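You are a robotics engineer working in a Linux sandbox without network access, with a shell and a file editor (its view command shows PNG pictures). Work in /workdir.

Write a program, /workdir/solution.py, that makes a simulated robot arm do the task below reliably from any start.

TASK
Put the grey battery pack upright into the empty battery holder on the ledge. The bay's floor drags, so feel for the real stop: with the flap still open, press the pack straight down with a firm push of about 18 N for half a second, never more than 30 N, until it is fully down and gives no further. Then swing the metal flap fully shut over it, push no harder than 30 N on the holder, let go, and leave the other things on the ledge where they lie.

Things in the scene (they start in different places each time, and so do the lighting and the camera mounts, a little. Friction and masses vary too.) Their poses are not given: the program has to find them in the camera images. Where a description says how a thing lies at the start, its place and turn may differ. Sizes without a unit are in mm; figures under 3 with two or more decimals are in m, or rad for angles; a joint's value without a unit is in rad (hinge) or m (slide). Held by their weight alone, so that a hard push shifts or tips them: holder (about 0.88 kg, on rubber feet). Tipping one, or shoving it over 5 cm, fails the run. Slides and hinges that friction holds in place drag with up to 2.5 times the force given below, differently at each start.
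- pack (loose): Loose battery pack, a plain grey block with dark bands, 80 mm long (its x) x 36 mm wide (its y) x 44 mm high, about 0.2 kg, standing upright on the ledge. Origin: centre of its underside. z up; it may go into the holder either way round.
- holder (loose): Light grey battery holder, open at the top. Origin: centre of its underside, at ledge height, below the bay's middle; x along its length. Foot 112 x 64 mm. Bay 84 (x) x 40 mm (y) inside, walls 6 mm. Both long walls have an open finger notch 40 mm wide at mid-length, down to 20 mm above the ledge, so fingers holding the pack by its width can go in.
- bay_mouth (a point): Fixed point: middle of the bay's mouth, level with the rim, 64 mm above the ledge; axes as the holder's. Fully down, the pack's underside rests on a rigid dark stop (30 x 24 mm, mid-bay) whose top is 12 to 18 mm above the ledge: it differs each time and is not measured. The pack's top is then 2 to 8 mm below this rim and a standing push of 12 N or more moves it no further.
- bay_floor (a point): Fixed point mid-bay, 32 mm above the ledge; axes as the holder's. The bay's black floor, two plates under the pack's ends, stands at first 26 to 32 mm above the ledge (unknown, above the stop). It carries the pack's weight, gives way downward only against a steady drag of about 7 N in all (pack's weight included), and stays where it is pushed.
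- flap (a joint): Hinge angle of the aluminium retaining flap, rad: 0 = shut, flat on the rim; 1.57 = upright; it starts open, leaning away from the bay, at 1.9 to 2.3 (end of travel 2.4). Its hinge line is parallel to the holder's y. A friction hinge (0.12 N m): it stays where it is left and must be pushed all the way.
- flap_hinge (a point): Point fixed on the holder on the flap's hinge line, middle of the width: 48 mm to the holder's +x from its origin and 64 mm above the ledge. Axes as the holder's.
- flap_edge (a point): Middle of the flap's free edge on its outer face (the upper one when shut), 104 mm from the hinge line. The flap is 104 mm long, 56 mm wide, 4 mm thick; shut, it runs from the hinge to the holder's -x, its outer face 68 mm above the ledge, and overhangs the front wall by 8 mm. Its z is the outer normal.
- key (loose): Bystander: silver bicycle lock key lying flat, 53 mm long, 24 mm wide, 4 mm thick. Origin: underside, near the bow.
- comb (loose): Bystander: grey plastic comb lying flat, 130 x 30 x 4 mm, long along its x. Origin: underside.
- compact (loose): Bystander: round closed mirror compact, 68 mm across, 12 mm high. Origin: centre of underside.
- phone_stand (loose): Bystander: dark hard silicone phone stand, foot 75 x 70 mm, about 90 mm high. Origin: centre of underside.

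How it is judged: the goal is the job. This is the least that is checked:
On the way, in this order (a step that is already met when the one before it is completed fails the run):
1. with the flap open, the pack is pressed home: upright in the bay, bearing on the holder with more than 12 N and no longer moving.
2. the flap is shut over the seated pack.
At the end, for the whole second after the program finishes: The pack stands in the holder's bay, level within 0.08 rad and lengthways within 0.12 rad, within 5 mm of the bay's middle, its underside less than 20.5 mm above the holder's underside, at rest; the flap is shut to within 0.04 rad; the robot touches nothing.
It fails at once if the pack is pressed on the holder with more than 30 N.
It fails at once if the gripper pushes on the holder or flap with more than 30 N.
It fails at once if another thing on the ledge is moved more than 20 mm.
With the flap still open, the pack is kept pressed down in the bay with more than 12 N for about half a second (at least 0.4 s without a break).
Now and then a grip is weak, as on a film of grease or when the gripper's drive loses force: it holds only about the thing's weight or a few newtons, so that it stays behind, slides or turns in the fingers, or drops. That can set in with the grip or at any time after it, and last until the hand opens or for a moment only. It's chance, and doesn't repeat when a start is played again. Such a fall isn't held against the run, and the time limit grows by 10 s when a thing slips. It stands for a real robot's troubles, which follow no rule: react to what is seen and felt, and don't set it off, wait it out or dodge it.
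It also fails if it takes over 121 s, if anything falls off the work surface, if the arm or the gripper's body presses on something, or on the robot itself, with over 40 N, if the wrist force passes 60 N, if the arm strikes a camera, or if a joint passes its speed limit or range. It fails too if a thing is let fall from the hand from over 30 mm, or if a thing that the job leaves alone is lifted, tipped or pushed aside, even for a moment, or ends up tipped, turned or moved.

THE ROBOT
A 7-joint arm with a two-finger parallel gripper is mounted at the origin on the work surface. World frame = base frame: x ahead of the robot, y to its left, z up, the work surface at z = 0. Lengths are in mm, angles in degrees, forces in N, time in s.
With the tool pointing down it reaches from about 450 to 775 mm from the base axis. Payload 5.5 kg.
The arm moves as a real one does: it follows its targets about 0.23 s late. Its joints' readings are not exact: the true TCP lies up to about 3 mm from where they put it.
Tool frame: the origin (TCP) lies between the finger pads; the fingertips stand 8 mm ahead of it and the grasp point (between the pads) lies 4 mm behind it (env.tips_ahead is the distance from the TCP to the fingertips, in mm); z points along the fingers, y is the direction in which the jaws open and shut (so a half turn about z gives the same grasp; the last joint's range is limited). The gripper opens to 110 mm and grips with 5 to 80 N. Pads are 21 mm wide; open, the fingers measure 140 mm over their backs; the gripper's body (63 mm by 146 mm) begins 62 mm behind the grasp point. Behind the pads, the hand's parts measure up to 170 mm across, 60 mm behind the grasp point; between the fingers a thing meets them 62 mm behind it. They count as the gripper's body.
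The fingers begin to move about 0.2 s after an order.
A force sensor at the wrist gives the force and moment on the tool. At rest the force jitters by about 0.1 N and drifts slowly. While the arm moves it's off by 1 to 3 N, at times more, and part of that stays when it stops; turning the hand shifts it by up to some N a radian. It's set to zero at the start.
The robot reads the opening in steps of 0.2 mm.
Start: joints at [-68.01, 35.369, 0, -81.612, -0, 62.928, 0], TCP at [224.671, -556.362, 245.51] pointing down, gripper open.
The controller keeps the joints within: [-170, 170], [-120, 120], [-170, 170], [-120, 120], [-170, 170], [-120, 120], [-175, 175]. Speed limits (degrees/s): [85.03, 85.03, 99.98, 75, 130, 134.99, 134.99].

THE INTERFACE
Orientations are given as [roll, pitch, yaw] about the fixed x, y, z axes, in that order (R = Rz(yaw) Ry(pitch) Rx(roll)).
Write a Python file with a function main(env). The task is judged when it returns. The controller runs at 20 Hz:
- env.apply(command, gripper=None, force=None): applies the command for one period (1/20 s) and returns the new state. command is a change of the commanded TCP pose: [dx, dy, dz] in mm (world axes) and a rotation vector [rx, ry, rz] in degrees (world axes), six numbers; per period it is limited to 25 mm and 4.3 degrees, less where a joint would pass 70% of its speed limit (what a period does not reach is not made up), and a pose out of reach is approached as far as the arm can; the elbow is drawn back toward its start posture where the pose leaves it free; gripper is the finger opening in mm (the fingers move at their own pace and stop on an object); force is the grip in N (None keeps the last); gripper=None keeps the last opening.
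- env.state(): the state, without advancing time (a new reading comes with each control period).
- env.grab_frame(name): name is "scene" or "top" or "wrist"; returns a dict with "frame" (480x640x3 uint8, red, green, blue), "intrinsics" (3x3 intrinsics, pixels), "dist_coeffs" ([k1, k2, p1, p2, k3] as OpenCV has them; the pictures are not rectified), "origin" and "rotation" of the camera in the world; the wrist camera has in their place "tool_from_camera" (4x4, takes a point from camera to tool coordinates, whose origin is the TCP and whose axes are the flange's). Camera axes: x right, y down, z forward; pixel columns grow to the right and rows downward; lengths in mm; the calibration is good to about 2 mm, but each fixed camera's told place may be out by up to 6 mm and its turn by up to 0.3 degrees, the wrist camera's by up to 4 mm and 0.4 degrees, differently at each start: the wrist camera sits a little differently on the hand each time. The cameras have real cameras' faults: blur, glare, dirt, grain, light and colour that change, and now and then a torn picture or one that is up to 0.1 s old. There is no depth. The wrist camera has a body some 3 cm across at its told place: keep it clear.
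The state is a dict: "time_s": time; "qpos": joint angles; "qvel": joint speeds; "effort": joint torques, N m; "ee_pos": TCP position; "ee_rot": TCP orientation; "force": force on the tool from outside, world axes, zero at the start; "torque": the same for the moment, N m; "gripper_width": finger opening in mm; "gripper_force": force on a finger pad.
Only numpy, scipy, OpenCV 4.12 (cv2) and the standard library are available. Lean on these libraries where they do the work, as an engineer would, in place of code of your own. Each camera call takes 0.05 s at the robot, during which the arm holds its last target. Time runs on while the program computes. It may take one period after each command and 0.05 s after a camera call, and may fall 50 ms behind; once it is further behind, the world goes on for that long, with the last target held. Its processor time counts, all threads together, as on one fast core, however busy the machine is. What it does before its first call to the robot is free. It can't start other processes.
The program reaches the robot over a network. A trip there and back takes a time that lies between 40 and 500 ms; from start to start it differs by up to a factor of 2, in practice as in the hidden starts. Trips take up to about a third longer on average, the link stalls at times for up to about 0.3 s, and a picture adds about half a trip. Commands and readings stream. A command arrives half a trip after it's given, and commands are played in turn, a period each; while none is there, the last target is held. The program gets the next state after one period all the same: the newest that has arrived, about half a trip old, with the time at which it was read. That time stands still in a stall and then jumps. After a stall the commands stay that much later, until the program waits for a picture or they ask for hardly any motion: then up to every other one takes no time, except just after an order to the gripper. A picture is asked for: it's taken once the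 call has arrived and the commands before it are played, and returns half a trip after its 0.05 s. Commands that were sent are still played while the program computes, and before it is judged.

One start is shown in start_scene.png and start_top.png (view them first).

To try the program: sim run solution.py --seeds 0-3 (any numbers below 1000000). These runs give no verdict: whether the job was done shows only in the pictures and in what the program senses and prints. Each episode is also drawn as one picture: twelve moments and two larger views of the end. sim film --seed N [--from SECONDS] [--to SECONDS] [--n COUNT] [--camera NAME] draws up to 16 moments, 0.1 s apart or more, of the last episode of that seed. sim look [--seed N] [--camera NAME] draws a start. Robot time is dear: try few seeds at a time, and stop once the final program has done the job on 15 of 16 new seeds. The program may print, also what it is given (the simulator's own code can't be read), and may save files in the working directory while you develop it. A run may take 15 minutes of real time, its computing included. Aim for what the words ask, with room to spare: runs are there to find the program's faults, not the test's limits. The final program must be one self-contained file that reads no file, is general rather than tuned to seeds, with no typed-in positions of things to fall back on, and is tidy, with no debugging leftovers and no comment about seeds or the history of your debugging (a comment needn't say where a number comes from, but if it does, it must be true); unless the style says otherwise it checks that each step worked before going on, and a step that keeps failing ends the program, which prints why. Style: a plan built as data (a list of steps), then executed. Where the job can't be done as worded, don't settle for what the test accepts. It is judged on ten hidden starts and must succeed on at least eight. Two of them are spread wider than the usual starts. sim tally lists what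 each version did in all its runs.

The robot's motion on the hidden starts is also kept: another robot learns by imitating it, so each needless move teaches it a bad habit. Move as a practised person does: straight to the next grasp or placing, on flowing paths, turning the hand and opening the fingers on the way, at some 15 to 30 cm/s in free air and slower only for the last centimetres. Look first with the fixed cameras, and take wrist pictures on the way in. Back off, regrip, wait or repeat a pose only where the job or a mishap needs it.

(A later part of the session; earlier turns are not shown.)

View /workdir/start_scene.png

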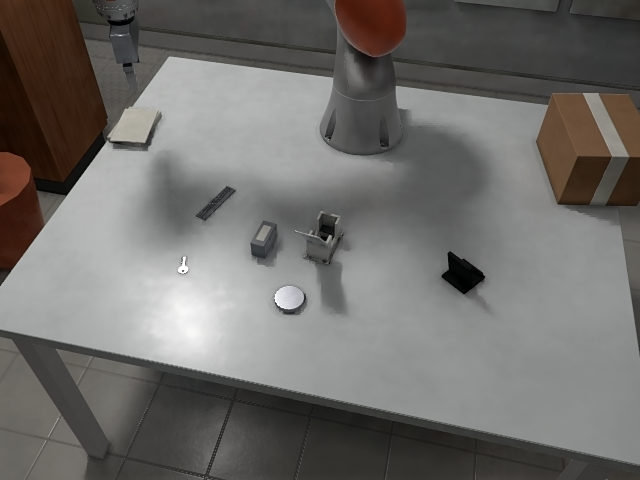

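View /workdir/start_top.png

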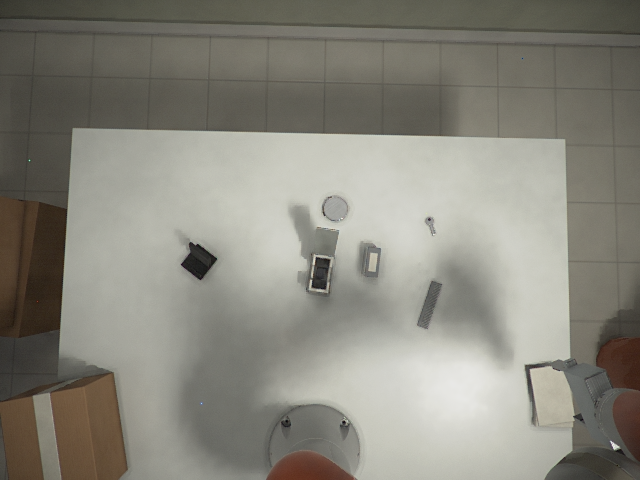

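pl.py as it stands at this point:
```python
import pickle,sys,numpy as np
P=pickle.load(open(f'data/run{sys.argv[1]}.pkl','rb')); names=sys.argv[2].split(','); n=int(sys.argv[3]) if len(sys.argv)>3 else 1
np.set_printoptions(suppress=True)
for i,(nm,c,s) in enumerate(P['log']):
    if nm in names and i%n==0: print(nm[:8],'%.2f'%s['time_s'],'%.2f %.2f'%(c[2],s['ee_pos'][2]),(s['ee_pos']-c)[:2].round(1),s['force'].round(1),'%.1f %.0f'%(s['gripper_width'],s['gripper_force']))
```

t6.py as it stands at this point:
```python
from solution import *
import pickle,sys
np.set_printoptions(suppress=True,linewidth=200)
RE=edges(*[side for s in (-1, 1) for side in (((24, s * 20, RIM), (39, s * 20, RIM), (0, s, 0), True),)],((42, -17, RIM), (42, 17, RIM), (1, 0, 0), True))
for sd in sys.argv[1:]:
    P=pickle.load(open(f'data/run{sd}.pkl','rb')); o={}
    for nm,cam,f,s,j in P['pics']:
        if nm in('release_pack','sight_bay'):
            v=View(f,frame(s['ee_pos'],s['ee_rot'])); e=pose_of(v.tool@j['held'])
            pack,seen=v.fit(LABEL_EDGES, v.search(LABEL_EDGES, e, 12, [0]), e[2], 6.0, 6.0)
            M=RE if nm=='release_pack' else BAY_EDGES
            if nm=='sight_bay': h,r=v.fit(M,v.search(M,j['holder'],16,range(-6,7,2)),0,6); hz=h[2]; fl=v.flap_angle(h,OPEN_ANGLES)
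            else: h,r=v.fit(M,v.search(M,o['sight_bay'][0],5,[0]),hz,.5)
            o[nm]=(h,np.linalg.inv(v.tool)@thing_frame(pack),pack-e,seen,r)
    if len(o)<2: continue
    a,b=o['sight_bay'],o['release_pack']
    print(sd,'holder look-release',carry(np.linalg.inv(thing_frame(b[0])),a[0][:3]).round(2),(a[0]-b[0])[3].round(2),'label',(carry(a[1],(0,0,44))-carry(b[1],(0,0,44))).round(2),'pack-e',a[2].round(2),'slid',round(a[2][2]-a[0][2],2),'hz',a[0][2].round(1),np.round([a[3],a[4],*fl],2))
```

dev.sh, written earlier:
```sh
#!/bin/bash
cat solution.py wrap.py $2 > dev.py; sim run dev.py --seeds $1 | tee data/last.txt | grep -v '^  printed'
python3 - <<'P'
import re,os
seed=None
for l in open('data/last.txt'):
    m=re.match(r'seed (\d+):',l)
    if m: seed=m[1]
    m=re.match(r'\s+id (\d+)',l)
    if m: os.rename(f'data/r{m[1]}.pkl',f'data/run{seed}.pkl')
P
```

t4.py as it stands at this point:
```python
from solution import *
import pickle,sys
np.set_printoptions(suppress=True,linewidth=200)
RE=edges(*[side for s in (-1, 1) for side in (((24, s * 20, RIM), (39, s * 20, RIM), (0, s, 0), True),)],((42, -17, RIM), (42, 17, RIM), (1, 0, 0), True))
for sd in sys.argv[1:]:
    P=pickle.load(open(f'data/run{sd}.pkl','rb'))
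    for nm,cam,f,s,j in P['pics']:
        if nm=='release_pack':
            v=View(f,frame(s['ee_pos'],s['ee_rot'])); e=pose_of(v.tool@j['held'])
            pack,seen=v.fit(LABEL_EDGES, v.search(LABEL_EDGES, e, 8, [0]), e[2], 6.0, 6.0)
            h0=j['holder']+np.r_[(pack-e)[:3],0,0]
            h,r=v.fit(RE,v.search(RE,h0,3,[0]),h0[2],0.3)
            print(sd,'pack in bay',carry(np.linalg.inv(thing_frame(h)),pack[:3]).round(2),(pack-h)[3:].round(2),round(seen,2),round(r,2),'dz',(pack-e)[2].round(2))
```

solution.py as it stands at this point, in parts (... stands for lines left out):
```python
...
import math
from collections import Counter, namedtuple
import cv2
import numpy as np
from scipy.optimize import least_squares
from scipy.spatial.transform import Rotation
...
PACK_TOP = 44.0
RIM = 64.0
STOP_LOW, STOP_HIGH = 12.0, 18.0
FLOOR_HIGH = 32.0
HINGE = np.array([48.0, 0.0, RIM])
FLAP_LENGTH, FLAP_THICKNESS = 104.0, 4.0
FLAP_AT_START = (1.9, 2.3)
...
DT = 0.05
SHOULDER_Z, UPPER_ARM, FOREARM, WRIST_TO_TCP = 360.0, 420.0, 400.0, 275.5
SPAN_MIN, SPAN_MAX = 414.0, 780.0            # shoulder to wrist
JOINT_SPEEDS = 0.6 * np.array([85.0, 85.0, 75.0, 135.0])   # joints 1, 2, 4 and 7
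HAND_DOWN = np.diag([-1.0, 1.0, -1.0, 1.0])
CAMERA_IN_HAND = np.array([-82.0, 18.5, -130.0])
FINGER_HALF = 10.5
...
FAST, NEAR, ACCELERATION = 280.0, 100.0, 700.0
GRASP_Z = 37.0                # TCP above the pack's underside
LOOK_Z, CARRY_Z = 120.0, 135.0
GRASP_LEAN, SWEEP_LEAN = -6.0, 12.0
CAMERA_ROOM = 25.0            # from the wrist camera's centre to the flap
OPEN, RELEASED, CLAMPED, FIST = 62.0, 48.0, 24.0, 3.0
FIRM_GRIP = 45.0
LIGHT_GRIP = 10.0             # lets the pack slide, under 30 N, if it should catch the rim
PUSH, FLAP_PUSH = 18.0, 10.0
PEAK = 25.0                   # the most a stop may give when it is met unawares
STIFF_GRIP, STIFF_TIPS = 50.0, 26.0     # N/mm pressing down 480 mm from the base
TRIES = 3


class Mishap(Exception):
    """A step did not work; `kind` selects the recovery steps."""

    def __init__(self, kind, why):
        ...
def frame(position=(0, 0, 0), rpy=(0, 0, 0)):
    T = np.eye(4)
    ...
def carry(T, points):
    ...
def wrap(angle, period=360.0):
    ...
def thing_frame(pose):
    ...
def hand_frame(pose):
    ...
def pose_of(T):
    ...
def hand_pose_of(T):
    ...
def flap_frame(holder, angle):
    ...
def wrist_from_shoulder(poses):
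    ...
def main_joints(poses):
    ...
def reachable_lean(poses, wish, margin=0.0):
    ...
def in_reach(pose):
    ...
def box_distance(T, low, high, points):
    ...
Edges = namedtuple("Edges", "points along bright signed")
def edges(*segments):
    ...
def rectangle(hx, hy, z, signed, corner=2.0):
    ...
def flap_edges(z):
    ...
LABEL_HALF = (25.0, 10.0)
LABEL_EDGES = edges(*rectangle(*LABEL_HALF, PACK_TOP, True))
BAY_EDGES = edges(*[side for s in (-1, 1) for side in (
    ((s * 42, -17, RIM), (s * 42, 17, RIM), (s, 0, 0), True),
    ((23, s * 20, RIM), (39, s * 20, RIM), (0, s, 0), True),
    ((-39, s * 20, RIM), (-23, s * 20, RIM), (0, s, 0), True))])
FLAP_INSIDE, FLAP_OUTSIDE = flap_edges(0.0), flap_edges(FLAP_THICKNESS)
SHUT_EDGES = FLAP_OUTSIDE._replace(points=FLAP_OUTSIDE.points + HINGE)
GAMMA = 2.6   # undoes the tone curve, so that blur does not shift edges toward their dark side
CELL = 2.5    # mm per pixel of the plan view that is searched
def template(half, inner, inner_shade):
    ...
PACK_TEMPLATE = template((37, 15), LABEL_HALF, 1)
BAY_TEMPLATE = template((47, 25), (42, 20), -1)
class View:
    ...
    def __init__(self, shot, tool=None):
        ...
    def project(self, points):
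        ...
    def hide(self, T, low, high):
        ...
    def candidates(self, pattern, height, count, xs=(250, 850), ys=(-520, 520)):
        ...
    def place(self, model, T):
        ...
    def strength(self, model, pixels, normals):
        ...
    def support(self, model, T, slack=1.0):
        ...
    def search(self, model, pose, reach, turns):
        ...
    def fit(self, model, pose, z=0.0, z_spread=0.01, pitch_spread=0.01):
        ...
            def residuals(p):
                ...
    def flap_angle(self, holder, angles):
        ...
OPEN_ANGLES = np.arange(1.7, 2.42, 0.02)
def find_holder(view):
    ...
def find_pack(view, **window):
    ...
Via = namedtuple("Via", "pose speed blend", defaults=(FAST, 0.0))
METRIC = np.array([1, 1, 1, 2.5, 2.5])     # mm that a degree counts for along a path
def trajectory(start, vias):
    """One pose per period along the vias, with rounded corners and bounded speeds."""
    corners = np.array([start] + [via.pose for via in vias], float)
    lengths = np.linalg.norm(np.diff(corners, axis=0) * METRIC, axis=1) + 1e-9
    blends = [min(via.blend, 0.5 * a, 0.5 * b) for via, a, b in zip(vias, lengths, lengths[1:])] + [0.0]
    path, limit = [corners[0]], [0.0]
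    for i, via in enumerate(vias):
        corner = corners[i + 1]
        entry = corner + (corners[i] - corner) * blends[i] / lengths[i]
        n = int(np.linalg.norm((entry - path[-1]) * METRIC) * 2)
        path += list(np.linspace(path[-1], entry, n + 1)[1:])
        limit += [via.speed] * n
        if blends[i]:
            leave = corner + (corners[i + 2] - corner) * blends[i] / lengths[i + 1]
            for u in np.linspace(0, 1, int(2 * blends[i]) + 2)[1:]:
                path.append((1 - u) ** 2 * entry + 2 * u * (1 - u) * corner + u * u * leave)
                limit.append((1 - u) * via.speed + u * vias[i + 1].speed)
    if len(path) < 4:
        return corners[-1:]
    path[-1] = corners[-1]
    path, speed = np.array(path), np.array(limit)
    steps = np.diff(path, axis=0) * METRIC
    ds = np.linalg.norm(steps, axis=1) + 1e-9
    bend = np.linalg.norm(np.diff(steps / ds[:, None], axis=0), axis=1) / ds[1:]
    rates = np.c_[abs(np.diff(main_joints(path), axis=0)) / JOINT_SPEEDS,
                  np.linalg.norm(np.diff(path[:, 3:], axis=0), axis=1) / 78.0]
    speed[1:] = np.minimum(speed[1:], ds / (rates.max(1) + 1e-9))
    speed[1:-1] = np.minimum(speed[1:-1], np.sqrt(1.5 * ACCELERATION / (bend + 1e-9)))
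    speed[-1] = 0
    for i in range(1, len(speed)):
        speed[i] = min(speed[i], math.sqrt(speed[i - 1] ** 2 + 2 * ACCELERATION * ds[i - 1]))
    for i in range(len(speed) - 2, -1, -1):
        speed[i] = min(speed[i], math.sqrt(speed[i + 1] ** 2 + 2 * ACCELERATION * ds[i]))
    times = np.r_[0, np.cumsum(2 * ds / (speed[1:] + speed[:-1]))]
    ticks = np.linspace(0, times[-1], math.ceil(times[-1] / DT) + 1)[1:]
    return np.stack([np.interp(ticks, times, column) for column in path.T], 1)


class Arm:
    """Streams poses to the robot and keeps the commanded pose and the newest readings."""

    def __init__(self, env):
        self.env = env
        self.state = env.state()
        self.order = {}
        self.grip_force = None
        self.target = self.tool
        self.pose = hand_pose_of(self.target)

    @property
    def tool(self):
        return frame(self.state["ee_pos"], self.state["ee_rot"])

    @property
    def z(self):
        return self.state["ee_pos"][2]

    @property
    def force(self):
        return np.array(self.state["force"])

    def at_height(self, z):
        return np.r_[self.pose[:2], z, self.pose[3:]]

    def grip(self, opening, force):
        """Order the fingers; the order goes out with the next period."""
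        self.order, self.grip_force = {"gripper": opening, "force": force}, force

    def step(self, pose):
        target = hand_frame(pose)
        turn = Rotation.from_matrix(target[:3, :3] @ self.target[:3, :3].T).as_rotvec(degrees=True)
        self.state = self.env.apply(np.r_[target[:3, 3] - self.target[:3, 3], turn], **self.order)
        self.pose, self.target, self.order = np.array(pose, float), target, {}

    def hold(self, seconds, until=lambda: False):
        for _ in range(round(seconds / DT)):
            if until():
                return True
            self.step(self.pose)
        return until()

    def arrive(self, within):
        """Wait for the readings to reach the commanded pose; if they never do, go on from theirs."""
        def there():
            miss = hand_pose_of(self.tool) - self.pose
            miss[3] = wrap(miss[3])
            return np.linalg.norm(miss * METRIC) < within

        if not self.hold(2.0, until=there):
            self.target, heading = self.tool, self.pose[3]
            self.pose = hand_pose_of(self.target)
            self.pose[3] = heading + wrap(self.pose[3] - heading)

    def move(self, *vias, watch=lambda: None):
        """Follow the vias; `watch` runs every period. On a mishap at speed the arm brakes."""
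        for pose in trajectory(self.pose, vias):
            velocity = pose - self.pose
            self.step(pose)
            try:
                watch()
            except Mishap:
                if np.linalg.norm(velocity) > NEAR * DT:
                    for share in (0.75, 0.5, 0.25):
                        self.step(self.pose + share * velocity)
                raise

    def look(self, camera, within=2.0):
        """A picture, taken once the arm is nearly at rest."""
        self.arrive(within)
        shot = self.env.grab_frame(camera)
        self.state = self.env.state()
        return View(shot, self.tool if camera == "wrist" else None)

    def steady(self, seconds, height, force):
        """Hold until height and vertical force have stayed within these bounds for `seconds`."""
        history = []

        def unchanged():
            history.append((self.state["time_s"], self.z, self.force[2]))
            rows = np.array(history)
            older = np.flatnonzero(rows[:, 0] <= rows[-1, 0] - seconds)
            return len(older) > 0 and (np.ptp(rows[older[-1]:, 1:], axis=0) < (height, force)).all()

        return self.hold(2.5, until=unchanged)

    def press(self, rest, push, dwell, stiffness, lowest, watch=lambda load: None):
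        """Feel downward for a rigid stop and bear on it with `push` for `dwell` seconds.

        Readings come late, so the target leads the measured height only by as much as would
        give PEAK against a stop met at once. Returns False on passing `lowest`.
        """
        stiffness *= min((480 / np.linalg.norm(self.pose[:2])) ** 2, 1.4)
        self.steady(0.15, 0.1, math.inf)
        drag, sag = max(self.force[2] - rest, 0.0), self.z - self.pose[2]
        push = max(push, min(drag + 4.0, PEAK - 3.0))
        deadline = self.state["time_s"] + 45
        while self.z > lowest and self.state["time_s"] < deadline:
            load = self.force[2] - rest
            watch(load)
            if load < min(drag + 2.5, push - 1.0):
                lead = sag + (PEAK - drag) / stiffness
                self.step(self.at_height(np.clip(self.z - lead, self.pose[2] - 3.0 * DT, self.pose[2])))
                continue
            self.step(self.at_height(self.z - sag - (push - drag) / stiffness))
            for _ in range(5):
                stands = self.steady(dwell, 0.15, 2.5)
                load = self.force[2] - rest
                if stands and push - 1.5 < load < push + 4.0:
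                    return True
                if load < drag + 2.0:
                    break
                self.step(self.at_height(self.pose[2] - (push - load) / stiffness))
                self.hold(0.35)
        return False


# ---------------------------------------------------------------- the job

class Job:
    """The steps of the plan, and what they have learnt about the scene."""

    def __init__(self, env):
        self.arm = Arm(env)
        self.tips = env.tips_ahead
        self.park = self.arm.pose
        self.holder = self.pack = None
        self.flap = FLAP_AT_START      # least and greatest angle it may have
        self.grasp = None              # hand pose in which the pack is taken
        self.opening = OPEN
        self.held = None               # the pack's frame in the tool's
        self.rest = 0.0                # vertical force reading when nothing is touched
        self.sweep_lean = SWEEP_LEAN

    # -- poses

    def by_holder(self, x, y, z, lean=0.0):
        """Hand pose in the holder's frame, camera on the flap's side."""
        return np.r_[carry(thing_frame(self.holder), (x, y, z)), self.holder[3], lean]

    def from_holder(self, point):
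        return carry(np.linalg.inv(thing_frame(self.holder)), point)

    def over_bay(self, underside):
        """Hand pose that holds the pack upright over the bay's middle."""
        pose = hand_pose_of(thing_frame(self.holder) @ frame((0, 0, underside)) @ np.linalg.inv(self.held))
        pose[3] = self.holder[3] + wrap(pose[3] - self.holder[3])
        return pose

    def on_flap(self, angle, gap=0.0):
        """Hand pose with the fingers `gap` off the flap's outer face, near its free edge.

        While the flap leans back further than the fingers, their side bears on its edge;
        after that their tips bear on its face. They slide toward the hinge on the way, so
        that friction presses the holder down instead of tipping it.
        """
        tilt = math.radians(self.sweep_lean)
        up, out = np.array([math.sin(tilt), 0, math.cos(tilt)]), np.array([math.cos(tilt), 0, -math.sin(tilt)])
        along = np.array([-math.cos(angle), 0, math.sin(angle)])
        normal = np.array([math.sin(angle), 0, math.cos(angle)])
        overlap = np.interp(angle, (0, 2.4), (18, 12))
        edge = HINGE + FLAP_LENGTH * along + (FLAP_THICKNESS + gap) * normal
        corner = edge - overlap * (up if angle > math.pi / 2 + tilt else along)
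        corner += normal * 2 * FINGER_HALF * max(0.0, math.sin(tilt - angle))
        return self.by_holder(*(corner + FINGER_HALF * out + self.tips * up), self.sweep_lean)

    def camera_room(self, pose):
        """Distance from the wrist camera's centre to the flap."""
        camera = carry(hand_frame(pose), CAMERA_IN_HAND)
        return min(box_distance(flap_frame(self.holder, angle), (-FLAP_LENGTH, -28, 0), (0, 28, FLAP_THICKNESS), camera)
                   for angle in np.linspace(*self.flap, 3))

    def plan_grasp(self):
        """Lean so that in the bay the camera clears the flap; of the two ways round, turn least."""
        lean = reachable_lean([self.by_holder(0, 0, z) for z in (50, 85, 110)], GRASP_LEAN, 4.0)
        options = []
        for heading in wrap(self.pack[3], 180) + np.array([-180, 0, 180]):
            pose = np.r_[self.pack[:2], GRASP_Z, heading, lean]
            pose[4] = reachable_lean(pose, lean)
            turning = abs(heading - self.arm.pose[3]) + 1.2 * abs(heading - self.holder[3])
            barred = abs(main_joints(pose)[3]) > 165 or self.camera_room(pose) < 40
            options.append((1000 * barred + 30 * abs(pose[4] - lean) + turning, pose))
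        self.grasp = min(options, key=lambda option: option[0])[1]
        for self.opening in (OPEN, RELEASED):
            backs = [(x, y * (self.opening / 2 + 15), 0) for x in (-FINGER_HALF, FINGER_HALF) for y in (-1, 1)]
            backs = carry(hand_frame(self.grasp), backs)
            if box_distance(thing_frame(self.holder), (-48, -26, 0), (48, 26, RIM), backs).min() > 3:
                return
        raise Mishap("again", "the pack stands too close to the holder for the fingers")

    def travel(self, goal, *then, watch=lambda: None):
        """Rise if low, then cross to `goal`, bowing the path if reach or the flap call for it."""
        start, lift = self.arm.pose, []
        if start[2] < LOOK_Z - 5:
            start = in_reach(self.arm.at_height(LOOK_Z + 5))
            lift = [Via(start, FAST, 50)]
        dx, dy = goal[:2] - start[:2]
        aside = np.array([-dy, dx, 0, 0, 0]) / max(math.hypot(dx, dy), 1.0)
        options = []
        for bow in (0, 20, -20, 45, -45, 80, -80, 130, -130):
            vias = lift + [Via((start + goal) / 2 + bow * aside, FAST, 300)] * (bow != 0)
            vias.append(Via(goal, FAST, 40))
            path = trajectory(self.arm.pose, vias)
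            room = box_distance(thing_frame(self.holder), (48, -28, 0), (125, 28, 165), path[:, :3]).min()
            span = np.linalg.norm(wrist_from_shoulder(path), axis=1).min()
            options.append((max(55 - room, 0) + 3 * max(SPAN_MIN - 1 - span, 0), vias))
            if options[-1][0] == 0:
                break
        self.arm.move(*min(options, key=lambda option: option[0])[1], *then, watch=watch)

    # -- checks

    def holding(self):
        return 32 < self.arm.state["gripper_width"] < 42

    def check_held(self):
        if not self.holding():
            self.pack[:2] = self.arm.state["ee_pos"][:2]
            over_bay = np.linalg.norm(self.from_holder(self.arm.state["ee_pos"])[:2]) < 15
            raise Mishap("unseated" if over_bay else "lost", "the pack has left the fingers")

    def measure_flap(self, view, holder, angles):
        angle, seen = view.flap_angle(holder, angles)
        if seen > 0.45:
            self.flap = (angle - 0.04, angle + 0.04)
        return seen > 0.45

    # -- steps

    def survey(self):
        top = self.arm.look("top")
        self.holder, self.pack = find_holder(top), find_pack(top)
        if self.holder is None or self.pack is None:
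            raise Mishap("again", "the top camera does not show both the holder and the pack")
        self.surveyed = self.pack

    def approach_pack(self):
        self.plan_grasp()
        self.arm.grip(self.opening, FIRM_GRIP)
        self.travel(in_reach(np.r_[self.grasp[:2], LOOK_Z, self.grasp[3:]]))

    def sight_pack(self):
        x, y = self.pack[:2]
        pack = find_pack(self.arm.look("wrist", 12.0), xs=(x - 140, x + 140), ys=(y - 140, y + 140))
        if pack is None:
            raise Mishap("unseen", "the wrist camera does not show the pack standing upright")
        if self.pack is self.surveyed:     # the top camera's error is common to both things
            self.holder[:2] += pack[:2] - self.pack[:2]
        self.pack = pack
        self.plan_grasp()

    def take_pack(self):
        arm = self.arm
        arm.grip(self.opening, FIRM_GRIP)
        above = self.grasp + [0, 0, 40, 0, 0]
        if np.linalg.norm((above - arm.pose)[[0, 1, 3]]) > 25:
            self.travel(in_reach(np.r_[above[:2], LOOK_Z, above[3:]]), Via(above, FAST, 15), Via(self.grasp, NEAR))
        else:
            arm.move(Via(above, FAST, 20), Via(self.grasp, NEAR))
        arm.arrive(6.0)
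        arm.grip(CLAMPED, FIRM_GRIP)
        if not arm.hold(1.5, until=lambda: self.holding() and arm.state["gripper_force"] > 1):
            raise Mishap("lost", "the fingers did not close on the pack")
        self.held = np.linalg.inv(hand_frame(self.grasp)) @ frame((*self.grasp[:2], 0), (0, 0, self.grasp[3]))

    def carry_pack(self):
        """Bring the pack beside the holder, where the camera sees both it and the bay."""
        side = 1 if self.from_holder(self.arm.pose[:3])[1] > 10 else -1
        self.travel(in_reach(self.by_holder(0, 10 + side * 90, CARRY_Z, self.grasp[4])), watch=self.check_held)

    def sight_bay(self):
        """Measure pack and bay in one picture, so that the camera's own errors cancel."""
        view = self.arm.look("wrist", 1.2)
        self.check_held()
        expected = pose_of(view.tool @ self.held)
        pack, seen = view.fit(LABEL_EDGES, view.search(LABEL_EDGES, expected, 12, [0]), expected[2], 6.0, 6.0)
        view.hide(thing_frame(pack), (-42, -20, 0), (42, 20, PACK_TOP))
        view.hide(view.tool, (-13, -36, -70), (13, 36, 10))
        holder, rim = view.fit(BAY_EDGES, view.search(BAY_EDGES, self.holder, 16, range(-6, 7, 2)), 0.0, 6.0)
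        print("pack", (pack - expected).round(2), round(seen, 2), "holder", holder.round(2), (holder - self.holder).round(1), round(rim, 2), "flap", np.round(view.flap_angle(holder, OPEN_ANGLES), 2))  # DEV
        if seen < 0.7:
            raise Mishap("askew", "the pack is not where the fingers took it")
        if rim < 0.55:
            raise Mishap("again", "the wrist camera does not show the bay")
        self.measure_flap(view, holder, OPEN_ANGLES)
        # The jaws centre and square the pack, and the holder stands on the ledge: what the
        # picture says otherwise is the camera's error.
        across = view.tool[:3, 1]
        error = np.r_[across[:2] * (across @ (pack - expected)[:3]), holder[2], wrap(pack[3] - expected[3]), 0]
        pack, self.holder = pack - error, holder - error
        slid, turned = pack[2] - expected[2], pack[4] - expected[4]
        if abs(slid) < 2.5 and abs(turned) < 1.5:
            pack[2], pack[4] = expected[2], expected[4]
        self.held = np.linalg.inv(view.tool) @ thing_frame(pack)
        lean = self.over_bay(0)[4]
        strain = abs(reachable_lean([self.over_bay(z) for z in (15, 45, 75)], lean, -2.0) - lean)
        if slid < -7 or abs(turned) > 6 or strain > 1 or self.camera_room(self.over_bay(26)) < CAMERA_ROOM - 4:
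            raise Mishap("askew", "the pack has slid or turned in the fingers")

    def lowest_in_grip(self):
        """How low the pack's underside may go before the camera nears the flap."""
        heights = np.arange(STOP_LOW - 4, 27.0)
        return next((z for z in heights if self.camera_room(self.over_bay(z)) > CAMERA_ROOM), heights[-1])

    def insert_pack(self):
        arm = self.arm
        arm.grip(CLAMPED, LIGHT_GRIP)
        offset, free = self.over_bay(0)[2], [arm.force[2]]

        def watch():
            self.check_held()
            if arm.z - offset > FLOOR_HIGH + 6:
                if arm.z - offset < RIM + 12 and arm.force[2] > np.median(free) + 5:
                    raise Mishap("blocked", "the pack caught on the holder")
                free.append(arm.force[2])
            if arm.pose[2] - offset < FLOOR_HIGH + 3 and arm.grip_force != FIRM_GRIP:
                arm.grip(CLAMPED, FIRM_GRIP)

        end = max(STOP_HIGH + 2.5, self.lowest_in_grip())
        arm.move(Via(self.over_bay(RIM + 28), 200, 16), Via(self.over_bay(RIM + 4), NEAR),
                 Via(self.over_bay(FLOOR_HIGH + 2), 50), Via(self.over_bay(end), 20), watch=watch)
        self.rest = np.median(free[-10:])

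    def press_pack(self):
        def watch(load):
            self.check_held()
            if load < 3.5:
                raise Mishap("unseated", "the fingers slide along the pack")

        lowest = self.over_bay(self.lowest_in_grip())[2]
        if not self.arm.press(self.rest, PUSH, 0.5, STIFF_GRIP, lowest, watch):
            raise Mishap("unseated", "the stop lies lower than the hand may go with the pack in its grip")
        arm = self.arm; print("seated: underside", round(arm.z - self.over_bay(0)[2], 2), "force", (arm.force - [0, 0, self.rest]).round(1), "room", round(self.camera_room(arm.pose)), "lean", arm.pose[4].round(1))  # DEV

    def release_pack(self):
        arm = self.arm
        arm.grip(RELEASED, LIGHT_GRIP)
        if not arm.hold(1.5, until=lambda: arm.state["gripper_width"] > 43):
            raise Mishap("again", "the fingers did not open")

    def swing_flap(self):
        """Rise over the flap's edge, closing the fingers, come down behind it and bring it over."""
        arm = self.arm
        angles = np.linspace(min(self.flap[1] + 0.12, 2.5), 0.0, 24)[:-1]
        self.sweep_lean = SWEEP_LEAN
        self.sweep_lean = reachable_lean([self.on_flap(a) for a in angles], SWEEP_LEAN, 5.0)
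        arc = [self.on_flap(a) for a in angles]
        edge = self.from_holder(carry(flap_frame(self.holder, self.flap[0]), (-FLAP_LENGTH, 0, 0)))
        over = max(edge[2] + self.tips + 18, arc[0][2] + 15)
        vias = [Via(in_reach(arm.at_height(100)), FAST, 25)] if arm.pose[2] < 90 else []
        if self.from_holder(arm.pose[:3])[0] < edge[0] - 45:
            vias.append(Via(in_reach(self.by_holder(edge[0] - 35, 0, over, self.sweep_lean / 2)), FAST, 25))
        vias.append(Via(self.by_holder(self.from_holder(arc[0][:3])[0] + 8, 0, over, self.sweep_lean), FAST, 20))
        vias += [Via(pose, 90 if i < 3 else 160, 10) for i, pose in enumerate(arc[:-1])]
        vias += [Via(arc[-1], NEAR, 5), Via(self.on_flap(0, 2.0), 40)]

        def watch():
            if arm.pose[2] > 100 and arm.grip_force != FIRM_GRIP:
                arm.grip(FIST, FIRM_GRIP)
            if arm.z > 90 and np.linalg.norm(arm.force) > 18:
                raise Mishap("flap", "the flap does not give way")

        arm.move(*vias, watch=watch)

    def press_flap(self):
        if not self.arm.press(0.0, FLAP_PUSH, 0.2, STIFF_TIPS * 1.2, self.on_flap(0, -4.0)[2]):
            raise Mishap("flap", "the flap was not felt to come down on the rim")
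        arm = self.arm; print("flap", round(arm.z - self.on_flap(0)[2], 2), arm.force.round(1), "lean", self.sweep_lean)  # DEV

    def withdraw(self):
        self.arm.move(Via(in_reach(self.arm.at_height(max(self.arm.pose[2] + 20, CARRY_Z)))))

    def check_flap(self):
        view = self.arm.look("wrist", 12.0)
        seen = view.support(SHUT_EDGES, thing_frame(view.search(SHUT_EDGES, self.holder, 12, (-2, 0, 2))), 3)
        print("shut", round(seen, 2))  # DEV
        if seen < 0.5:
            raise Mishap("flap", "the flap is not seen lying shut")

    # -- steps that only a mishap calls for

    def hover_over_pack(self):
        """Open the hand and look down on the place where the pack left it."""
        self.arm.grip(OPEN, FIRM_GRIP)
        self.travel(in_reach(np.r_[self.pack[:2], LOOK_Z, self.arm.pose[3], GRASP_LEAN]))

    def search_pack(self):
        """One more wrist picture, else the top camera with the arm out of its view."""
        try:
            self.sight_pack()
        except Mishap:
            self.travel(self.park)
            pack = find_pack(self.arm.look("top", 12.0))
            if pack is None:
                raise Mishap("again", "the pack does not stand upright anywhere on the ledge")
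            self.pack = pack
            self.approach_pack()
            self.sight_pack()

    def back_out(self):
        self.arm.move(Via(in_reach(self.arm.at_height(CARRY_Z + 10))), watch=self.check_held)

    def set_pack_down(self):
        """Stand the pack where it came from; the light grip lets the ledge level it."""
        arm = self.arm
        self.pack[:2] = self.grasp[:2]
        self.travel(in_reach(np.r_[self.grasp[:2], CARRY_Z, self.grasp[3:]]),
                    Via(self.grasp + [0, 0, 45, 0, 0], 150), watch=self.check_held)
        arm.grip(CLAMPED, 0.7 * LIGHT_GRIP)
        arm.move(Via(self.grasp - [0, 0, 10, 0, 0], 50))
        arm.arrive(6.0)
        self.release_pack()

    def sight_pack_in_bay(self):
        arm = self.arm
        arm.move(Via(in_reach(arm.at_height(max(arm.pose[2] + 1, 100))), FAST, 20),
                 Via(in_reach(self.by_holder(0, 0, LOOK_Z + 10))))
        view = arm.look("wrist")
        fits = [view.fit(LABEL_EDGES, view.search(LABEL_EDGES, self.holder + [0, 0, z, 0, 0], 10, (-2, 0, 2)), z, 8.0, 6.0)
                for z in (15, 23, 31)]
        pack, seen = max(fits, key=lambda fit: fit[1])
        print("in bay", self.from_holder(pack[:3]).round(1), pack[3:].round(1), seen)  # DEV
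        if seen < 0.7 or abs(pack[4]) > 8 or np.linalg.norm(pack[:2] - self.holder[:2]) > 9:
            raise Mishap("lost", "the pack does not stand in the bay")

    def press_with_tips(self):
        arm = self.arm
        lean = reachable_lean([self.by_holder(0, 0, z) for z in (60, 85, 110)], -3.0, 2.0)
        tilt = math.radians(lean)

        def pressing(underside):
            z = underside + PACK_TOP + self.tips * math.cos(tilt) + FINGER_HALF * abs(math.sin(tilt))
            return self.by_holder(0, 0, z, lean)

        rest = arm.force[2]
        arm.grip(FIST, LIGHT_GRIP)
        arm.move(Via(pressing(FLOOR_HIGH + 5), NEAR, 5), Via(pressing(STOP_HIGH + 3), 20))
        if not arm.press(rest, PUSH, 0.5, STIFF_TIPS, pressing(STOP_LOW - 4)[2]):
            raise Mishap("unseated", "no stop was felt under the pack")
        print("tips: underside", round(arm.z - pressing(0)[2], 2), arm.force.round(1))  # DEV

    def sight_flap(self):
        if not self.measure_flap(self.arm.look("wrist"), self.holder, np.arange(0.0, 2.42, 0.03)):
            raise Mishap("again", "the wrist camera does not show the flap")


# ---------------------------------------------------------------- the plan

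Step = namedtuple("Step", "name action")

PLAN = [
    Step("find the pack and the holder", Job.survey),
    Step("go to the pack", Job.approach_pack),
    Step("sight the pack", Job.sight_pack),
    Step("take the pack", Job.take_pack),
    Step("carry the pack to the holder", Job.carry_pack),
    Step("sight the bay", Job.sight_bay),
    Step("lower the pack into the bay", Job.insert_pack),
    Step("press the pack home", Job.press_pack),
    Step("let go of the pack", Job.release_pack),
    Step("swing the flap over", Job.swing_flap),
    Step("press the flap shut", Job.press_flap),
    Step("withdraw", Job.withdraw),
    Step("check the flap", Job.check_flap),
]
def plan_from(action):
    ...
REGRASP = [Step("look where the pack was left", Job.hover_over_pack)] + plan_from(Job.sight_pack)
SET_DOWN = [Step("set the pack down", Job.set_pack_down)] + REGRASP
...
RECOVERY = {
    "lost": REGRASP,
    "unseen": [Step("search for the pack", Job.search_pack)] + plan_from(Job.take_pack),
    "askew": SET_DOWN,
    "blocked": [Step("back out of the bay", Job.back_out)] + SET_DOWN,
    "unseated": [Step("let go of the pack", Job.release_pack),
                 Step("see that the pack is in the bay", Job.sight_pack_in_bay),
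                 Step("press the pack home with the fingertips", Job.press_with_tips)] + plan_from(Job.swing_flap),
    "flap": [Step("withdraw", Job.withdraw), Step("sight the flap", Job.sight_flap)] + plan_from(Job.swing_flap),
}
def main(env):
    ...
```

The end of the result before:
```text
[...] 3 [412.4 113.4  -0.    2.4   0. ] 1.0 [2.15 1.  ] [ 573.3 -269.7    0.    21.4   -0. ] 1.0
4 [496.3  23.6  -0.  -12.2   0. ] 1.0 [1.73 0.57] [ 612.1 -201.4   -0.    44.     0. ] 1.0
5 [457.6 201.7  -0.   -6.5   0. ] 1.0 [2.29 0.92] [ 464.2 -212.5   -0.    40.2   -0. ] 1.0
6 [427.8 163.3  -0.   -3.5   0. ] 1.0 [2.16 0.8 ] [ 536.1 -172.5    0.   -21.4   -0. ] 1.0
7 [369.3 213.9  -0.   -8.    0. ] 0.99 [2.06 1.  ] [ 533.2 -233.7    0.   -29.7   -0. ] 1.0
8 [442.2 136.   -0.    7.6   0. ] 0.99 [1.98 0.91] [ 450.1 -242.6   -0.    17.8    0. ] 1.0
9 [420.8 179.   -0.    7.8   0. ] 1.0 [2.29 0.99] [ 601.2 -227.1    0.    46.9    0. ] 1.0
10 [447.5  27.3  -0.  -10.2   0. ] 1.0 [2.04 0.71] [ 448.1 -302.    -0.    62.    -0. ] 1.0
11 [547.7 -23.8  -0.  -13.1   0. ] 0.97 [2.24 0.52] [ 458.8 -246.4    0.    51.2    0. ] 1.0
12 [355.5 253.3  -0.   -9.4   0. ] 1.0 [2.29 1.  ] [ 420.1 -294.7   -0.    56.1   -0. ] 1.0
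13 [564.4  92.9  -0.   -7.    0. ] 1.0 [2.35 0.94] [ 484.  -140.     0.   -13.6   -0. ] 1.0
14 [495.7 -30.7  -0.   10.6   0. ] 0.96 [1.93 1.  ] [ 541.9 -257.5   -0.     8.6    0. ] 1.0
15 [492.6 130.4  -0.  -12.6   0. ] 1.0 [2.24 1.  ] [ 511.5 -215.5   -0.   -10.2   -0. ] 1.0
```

```bash
cd /workdir; cat > t7.py <<'E'
from solution import *
import pickle,sys
A=[]
for sd in sys.argv[1:]:
    P=pickle.load(open(f'data/run{sd}.pkl','rb'))
    nm,cam,f,s,j=[p for p in P['pics'] if p[0]=='check_flap'][-1]
    v=View(f,frame(s['ee_pos'],s['ee_rot'])); im=cv2.resize(f['frame'][...,::-1],None,fx=1.5,fy=1.5)
    for p in v.project(carry(thing_frame(j['holder'])@frame((-4,0,0)),edges(*rectangle(52,28,68,0)).points)): cv2.circle(im,tuple((p*1.5).astype(int)),1,(0,0,255),-1)
    A.append(im[:560,400:700]); print(s['qvel'].round(1))
while len(A)%6: A.append(0*A[0])
cv2.imwrite('m.png',np.vstack([np.hstack(A[i:i+6]) for i in range(0,len(A),6)]))
E
python3 t7.py 7 12 13 2;  python3 pl.py 12 swing_flap,press_flap 2 | sed -n 15,50p; sim film --seed 12 --from 17 --to 20.5 --n 12
```

View /workdir/m.png

```text
[ 0.1 -0.3 -0.1  0.1  0.   0.1 -0. ]
[ 0.2 -0.5 -0.1 -0.   0.5  0.4 -0.2]
[ 0.  -0.4  0.  -0.   0.2  0.1 -0. ]
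[-0.  -0.7 -0.2  0.   0.1  0.4  0. ]
swing_fl 17.32 129.22 167.86 [-21.    4.3] [1.3 0.2 0.9] 2.9 0
swing_fl 17.45 122.81 163.42 [-4.9  1.4] [ 0.9 -0.7  1.3] 2.9 0
swing_fl 17.56 125.98 155.45 [ 5.2 -0.7] [1.  0.3 0.4] 2.9 0
swing_fl 17.66 132.39 147.11 [12.9 -2.1] [-0.3 -0.4  0.1] 2.9 0
swing_fl 17.74 140.14 139.89 [22.3 -3.7] [-0.3 -0.8 -0.4] 2.9 0
swing_fl 17.85 148.45 131.55 [34.6 -5.9] [-0.6 -0.7 -1.4] 2.9 0
swing_fl 17.93 154.57 128.48 [47.3 -8.1] [ 0.1 -0.3 -0.5] 2.9 0
swing_fl 18.03 158.35 129.03 [ 58.4 -10. ] [ 0.5 -0.1 -0.6] 2.9 0
swing_fl 18.12 159.43 132.66 [ 68.7 -11.7] [ 0.1 -0.9 -0.7] 2.9 0
swing_fl 18.23 157.69 138.95 [ 75.7 -12.7] [ 5.4 -1.2  3.2] 2.9 2
swing_fl 18.32 153.17 145.76 [ 79.5 -13.2] [ 3.9 -1.   2.4] 2.9 1
swing_fl 18.43 146.00 152.01 [ 79.  -13.1] [ 1.9 -0.5  2.3] 2.9 1
swing_fl 18.54 136.39 156.06 [ 75.7 -12.4] [ 1.8 -0.5  2.3] 2.9 1
swing_fl 18.62 124.66 157.32 [ 73.7 -12. ] [ 1.5 -1.5  2.5] 2.9 1
swing_fl 18.76 111.18 155.49 [61.7 -9.9] [ 1.1 -0.2  3.1] 2.9 1
swing_fl 18.84 96.51 151.95 [55.2 -8.8] [1.5 0.2 3.3] 2.9 1
swing_fl 18.95 85.73 144.66 [42.8 -6.7] [1.3 0.1 2.8] 2.9 1
swing_fl 19.05 80.88 135.46 [31.3 -4.7] [-0.   0.2  3. ] 2.9 1
press_fl 19.16 80.01 123.21 [20.2 -2.9] [-1.6  0.4  2.9] 2.9 1
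press_fl 19.25 80.01 111.46 [12.7 -1.7] [-0.9  0.1  1.8] 2.9 1
press_fl 19.32 80.01 103.16 [ 8.5 -1.1] [-0.9  0.6  1.8] 2.9 1
press_fl 19.43 80.01 92.24 [ 4.2 -0.5] [ 1.7 -0.1  0.9] 2.9 1
press_fl 19.55 80.01 84.91 [ 1.7 -0.1] [ 0.9 -0.4  0.9] 2.9 1
press_fl 19.65 80.01 82.25 [ 0.8 -0. ] [ 1.2 -0.4  1.5] 2.9 1
press_fl 19.74 80.01 81.07 [ 0.4 -0. ] [ 1.3 -0.4  1.3] 2.9 1
press_fl 19.82 80.01 80.57 [0.3 0. ] [ 1.4 -0.1  1.3] 2.9 1
press_fl 19.92 80.01 80.31 [0.2 0. ] [1.5 0.2 1.4] 2.9 1
press_fl 20.04 80.01 80.14 [0.2 0. ] [1.4 0.2 1.6] 2.9 1
press_fl 20.13 80.01 80.09 [0.2 0. ] [1.3 0.1 1.5] 2.9 1
press_fl 20.23 79.86 80.07 [0.1 0. ] [ 1.3 -0.   1.6] 2.9 1
press_fl 20.35 79.56 80.07 [0.1 0. ] [ 1.3 -0.1  1.6] 2.9 1
press_fl 20.45 79.43 80.06 [0.1 0. ] [ 1.2 -0.1  1.6] 2.9 1
press_fl 20.55 79.41 80.06 [0.1 0. ] [ 1.3 -0.1  1.5] 2.9 1
press_fl 20.65 79.38 79.96 [0.1 0. ] [1.2 0.  1.6] 2.9 1
press_fl 20.74 79.20 79.77 [ 0.1 -0. ] [ 1.2 -0.3  1.6] 2.9 1
press_fl 20.83 79.06 79.62 [ 0.1 -0. ] [ 1.3 -0.4  1.4] 2.9 1
picture: /workdir/pics/part_0_12.png
```

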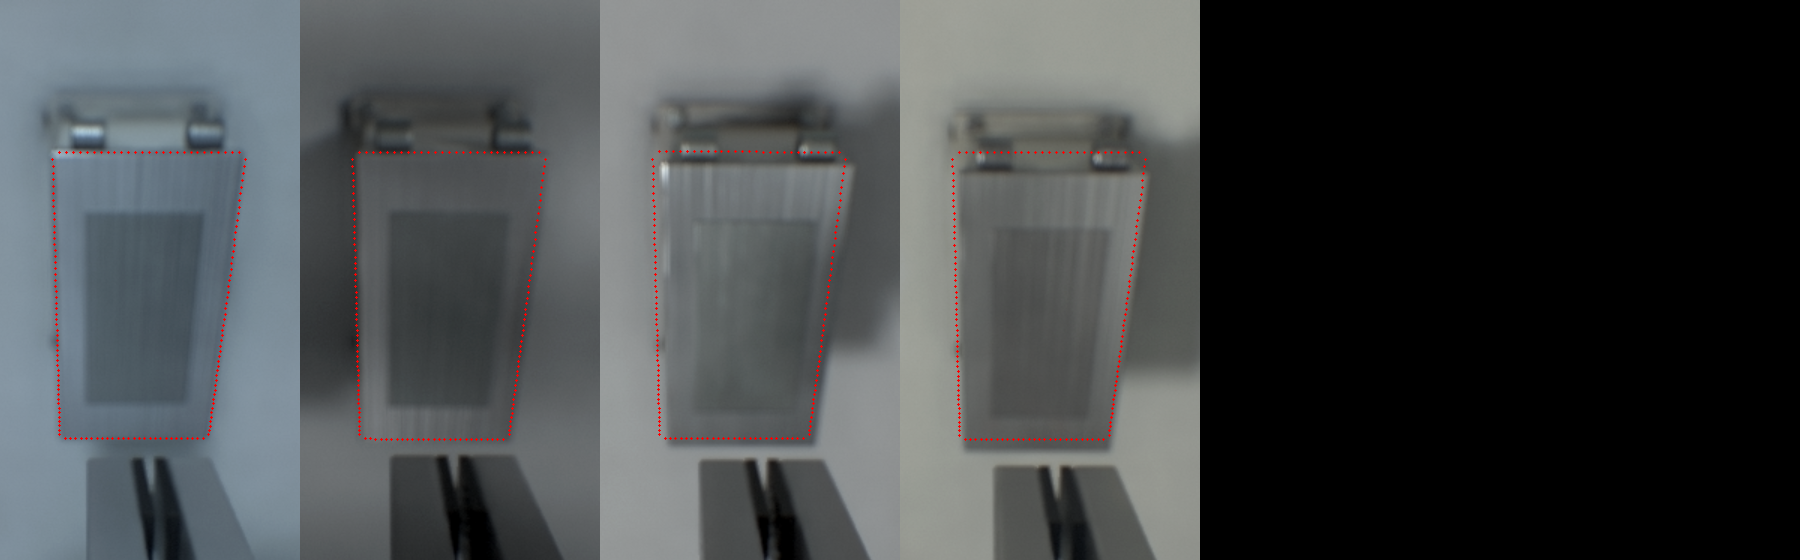

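```bash
cd /workdir; python3 - <<'E'
s=open('solution.py').read()
def R(a,b):
    global s
    assert s.count(a)==1,a
    s=s.replace(a,b)
R('''            if arm.pose[2] - offset < FLOOR_HIGH + 3 and arm.grip_force != FIRM_GRIP:
                arm.grip(CLAMPED, FIRM_GRIP)
''','')
R("end = max(STOP_HIGH + 2.5,","end = max(STOP_HIGH + 1.5,")
R("Via(self.over_bay(FLOOR_HIGH + 2), 50), Via(self.over_bay(end), 20), watch=watch)","Via(self.over_bay(FLOOR_HIGH + 2), 60), Via(self.over_bay(end), 25), watch=watch)")
R('''        def watch(load):
            self.check_held()
            if load < 3.5:
                raise Mishap("unseated", "the fingers slide along the pack")

        lowest = self.over_bay(self.lowest_in_grip())[2]
        if not self.arm.press(self.rest, PUSH, 0.5, STIFF_GRIP, lowest, watch):
            raise Mishap("unseated", "the stop lies lower than the hand may go with the pack in its grip")
        arm = self.arm; print(''','''        arm, slack = self.arm, []

        def watch():
            self.check_held()
            slack.append(arm.force[2] < self.rest + 3 or arm.state["gripper_force"] < FIRM_GRIP / 2)
            if sum(slack[-40:]) > 30:
                raise Mishap("unseated", "the fingers slide along the pack")

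        arm.hold(2.0, until=lambda: arm.z < arm.pose[2] + 0.8)
        arm.grip(CLAMPED, FIRM_GRIP)
        if not arm.press(self.rest, PUSH, 0.5, STIFF_GRIP, self.over_bay(self.lowest_in_grip())[2], watch):
            raise Mishap("unseated", "the stop lies lower than the hand may go with the pack in its grip")
        print(''')
R("watch=lambda load: None","watch=lambda: None")
R('''            load = self.force[2] - rest
            watch(load)
            if load < min(''','''            watch()
            if self.force[2] - rest < min(''')
R("self.z - sag - (push - drag) / stiffness","self.z - sag - (push + 1.5 - drag) / stiffness")
R("push - 1.5 < load < push + 4.0","push - 1.5 < load < max(PEAK - 3.0, push + 2.0)")
R("self.on_flap(0, 2.0), 40","self.on_flap(0, 1.5), 40")
R("STIFF_TIPS * 1.2","STIFF_TIPS")
R("50.0, 26.0 ","50.0, 30.0 ")
open('solution.py','w').write(s)
E
./dev.sh 20-25 | grep -v drawn; python3 t6.py 20 21 22 23 24 25; python3 t4.py 20 21 22 23 24 25
```

```text
seed 20: ran (30.6 s, 0.57 s of it while the program computed)
  peaks (forces smoothed over 0.04 s; joint_speed as a share of its limit): {'wrist_N': 2.54, 'joint_speed': 0.38}
    Mishap in 'sight the pack': the wrist camera does not show the pack standing upright.
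    Mishap in 'search for the pack': the wrist camera does not show the pack standing upright.
    Mishap in 'search for the pack': the wrist camera does not show the pack standing upright.
    Mishap in 'search for the pack': the wrist camera does not show the pack standing upright.
    Giving up, 'search for the pack' keeps failing: the wrist camera does not show the pack standing upright.
    survey@0.0 approach_pack@0.5 sight_pack@2.7 search_pack@3.6 search_pack@10.1 search_pack@16.3 search_pack@22.6
    {}
    id 498475
seed 21: ran (31.39 s, 0.31 s of it while the program computed)
  peaks (forces smoothed over 0.04 s; joint_speed as a share of its limit): {'wrist_N': 18.38, 'joint_speed': 0.59}
    pack [ 0.24  1.    2.    0.27 -0.2 ] 1.0 holder [ 4.2411e+02  1.3841e+02  3.3000e-01 -1.2230e+01 -0.0000e+00] [ 1.9 -1.5  0.3 -0.5 -0. ] 1.0 flap [2.09 0.97]
    seated: underside 15.71 force [-3.1 -1.6 18.3] room 44 lean -6.0
    flap -0.99 [ 0.6 -1.3 12.6] lean 12.0
    shut 0.99
    Done: the pack is pressed home and the flap is shut.
    survey@0.0 approach_pack@0.6 sight_pack@3.1 take_pack@4.1 carry_pack@6.1 sight_bay@7.9 insert_pack@9.2 press_pack@11.2 release_pack@19.8 swing_flap@20.9 press_flap@24.1 withdraw@28.4 check_flap@29.0
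    {'press_pack': 18.8, 'release_pack': 16.6, 'swing_flap': 6.7, 'press_flap': 14.9, 'withdraw': 12.3}
    id 497941
seed 22: ran (28.42 s, 0.25 s of it while the program computed)
  peaks (forces smoothed over 0.04 s; joint_speed as a share of its limit): {'wrist_N': 21.34, 'joint_speed': 0.59}
    pack [-0.73  0.57 -0.77  0.39  0.02] 1.0 holder [531.55  36.63  -1.79   4.22  -0.  ] [-0.   0.6 -1.8 -0.  -0. ] 1.0 flap [2.07 1.  ]
    seated: underside 15.42 force [-4.9 -0.7 21.3] room 33 lean -2.3
    flap -1.21 [-0.3 -0.2 13.5] lean 12.0
    shut 0.99
    Done: the pack is pressed home and the flap is shut.
    survey@0.0 approach_pack@0.6 sight_pack@2.8 take_pack@3.8 carry_pack@5.7 sight_bay@7.0 insert_pack@8.4 press_pack@10.4 release_pack@17.4 swing_flap@18.4 press_flap@21.6 withdraw@25.5 check_flap@26.1
    {'press_pack': 21.8, 'release_pack': 19.7, 'swing_flap': 5.6, 'press_flap': 15.6, 'withdraw': 12.9}
    id 470604
seed 23: ran (33.65 s, 0.8 s of it while the program computed)
  peaks (forces smoothed over 0.04 s; joint_speed as a share of its limit): {'wrist_N': 2.53, 'joint_speed': 0.37}
    Mishap in 'sight the pack': the wrist camera does not show the pack standing upright.
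    Mishap in 'search for the pack': the wrist camera does not show the pack standing upright.
    Mishap in 'search for the pack': the wrist camera does not show the pack standing upright.
    Mishap in 'search for the pack': the wrist camera does not show the pack standing upright.
    Giving up, 'search for the pack' keeps failing: the wrist camera does not show the pack standing upright.
    survey@0.0 approach_pack@0.6 sight_pack@3.0 search_pack@3.8 search_pack@10.9 search_pack@18.2 search_pack@25.1
    {}
    id 488848
seed 24: ran (26.56 s, 0.3 s of it while the program computed)
  peaks (forces smoothed over 0.04 s; joint_speed as a share of its limit): {'wrist_N': 16.7, 'joint_speed': 0.6}
    pack [-0.54  4.1   0.01  1.66 -1.72] 0.83 holder [ 5.566e+02  1.051e+01 -3.130e+00 -1.600e-01  0.000e+00] [ 5.2 -0.6 -3.1 -0.6  0. ] 1.0 flap [2.2  0.73]
    seated: underside 15.7 force [-3.8 -1.8 17.7] room 47 lean -4.3
    flap -1.21 [-0.7 -0.8 14.2] lean 12.0
    shut 0.8
    Done: the pack is pressed home and the flap is shut.
    survey@0.0 approach_pack@0.5 sight_pack@3.1 take_pack@3.8 carry_pack@5.7 sight_bay@7.2 insert_pack@8.5 press_pack@10.4 release_pack@16.4 swing_flap@17.2 press_flap@20.7 withdraw@23.9 check_flap@24.5
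    {'press_pack': 16.8, 'release_pack': 16.1, 'swing_flap': 6.7, 'press_flap': 16.5, 'withdraw': 13.4}
    id 488117
seed 25: ran (47.33 s, 0.41 s of it while the program computed)
  peaks (forces smoothed over 0.04 s; joint_speed as a share of its limit): {'wrist_N': 19.17, 'joint_speed': 0.59}
    pack [-0.54  3.49  0.65  0.58  0.19] 1.0 holder [ 4.9808e+02  9.8260e+01 -8.0000e-02 -4.2300e+00 -0.0000e+00] [ 3.7  4.3 -0.1 -0.7 -0. ] 0.97 flap [2.16 1.  ]
    Mishap in 'lower the pack into the bay': the pack has left the fingers.
    Mishap in 'carry the pack to the holder': the pack has left the fingers.
    pack [-0.76  3.51  0.42  0.05  0.38] 1.0 holder [ 4.9816e+02  9.8110e+01  4.6000e-01 -4.2100e+00 -0.0000e+00] [ 0.3  3.3  0.5  0.6 -0. ] 0.92 flap [2.16 1.  ]
    seated: underside 12.66 force [-4.3 -1.4 19.3] room 48 lean -6.0
    flap -1.01 [ 1.9 -0.6 10.6] lean 12.0
    shut 0.99
    Done: the pack is pressed home and the flap is shut.
    survey@0.0 approach_pack@0.6 sight_pack@3.0 take_pack@4.1 carry_pack@6.2 sight_bay@7.6 insert_pack@9.2 hover_over_pack@10.0 sight_pack@11.0 take_pack@12.1 carry_pack@14.5 hover_over_pack@15.2 sight_pack@15.6 take_pack@16.4 carry_pack@18.4 sight_bay@19.4 insert_pack@20.7 press_pack@22.6 release_pack@35.0 swing_flap@36.3 press_flap@39.7 withdraw@44.1 check_flap@44.8
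    {'press_pack': 19.3, 'release_pack': 17.8, 'swing_flap': 6.5, 'press_flap': 16.2, 'withdraw': 10.5}
    id 473656
6 run
21 holder look-release [ 1.41  0.5  -0.22] -0.05 label [0.68 0.03 0.87] pack-e [ 0.24  1.    2.    0.27 -0.2 ] slid 1.67 hz 0.3 [1.   1.   2.09 0.97]
22 holder look-release [ 1.25  0.79 -0.16] 0.16 label [ 0.78 -0.02  1.14] pack-e [-0.73  0.57 -0.77  0.39  0.02] slid 1.03 hz -1.8 [1.   1.   2.07 1.  ]
24 holder look-release [1.1  1.41 0.18] 0.12 label [ 1.61 -0.31  2.77] pack-e [-0.54  4.1   0.01  1.66 -1.72] slid 3.14 hz -3.1 [0.83 1.   2.2  0.73]
25 holder look-release [ 1.4   0.98 -0.03] -0.05 label [ 0.93 -0.13  1.51] pack-e [-0.76  3.51  0.42  0.05  0.38] slid -0.05 hz 0.5 [1.   0.92 2.16 1.  ]
21 pack in bay [ 1.77  0.19 15.77] [ 0.2  -0.74] 1.0 1.0 dz 2.93
22 pack in bay [ 1.93  0.51 15.46] [ 0.52 -0.62] 1.0 1.0 dz 0.41
24 pack in bay [ 3.33  1.53 15.77] [-0.41 -1.8 ] 0.84 1.0 dz -0.23
25 pack in bay [ 2.59  0.95 12.75] [-0.11 -0.54] 1.0 1.0 dz 2.02
```

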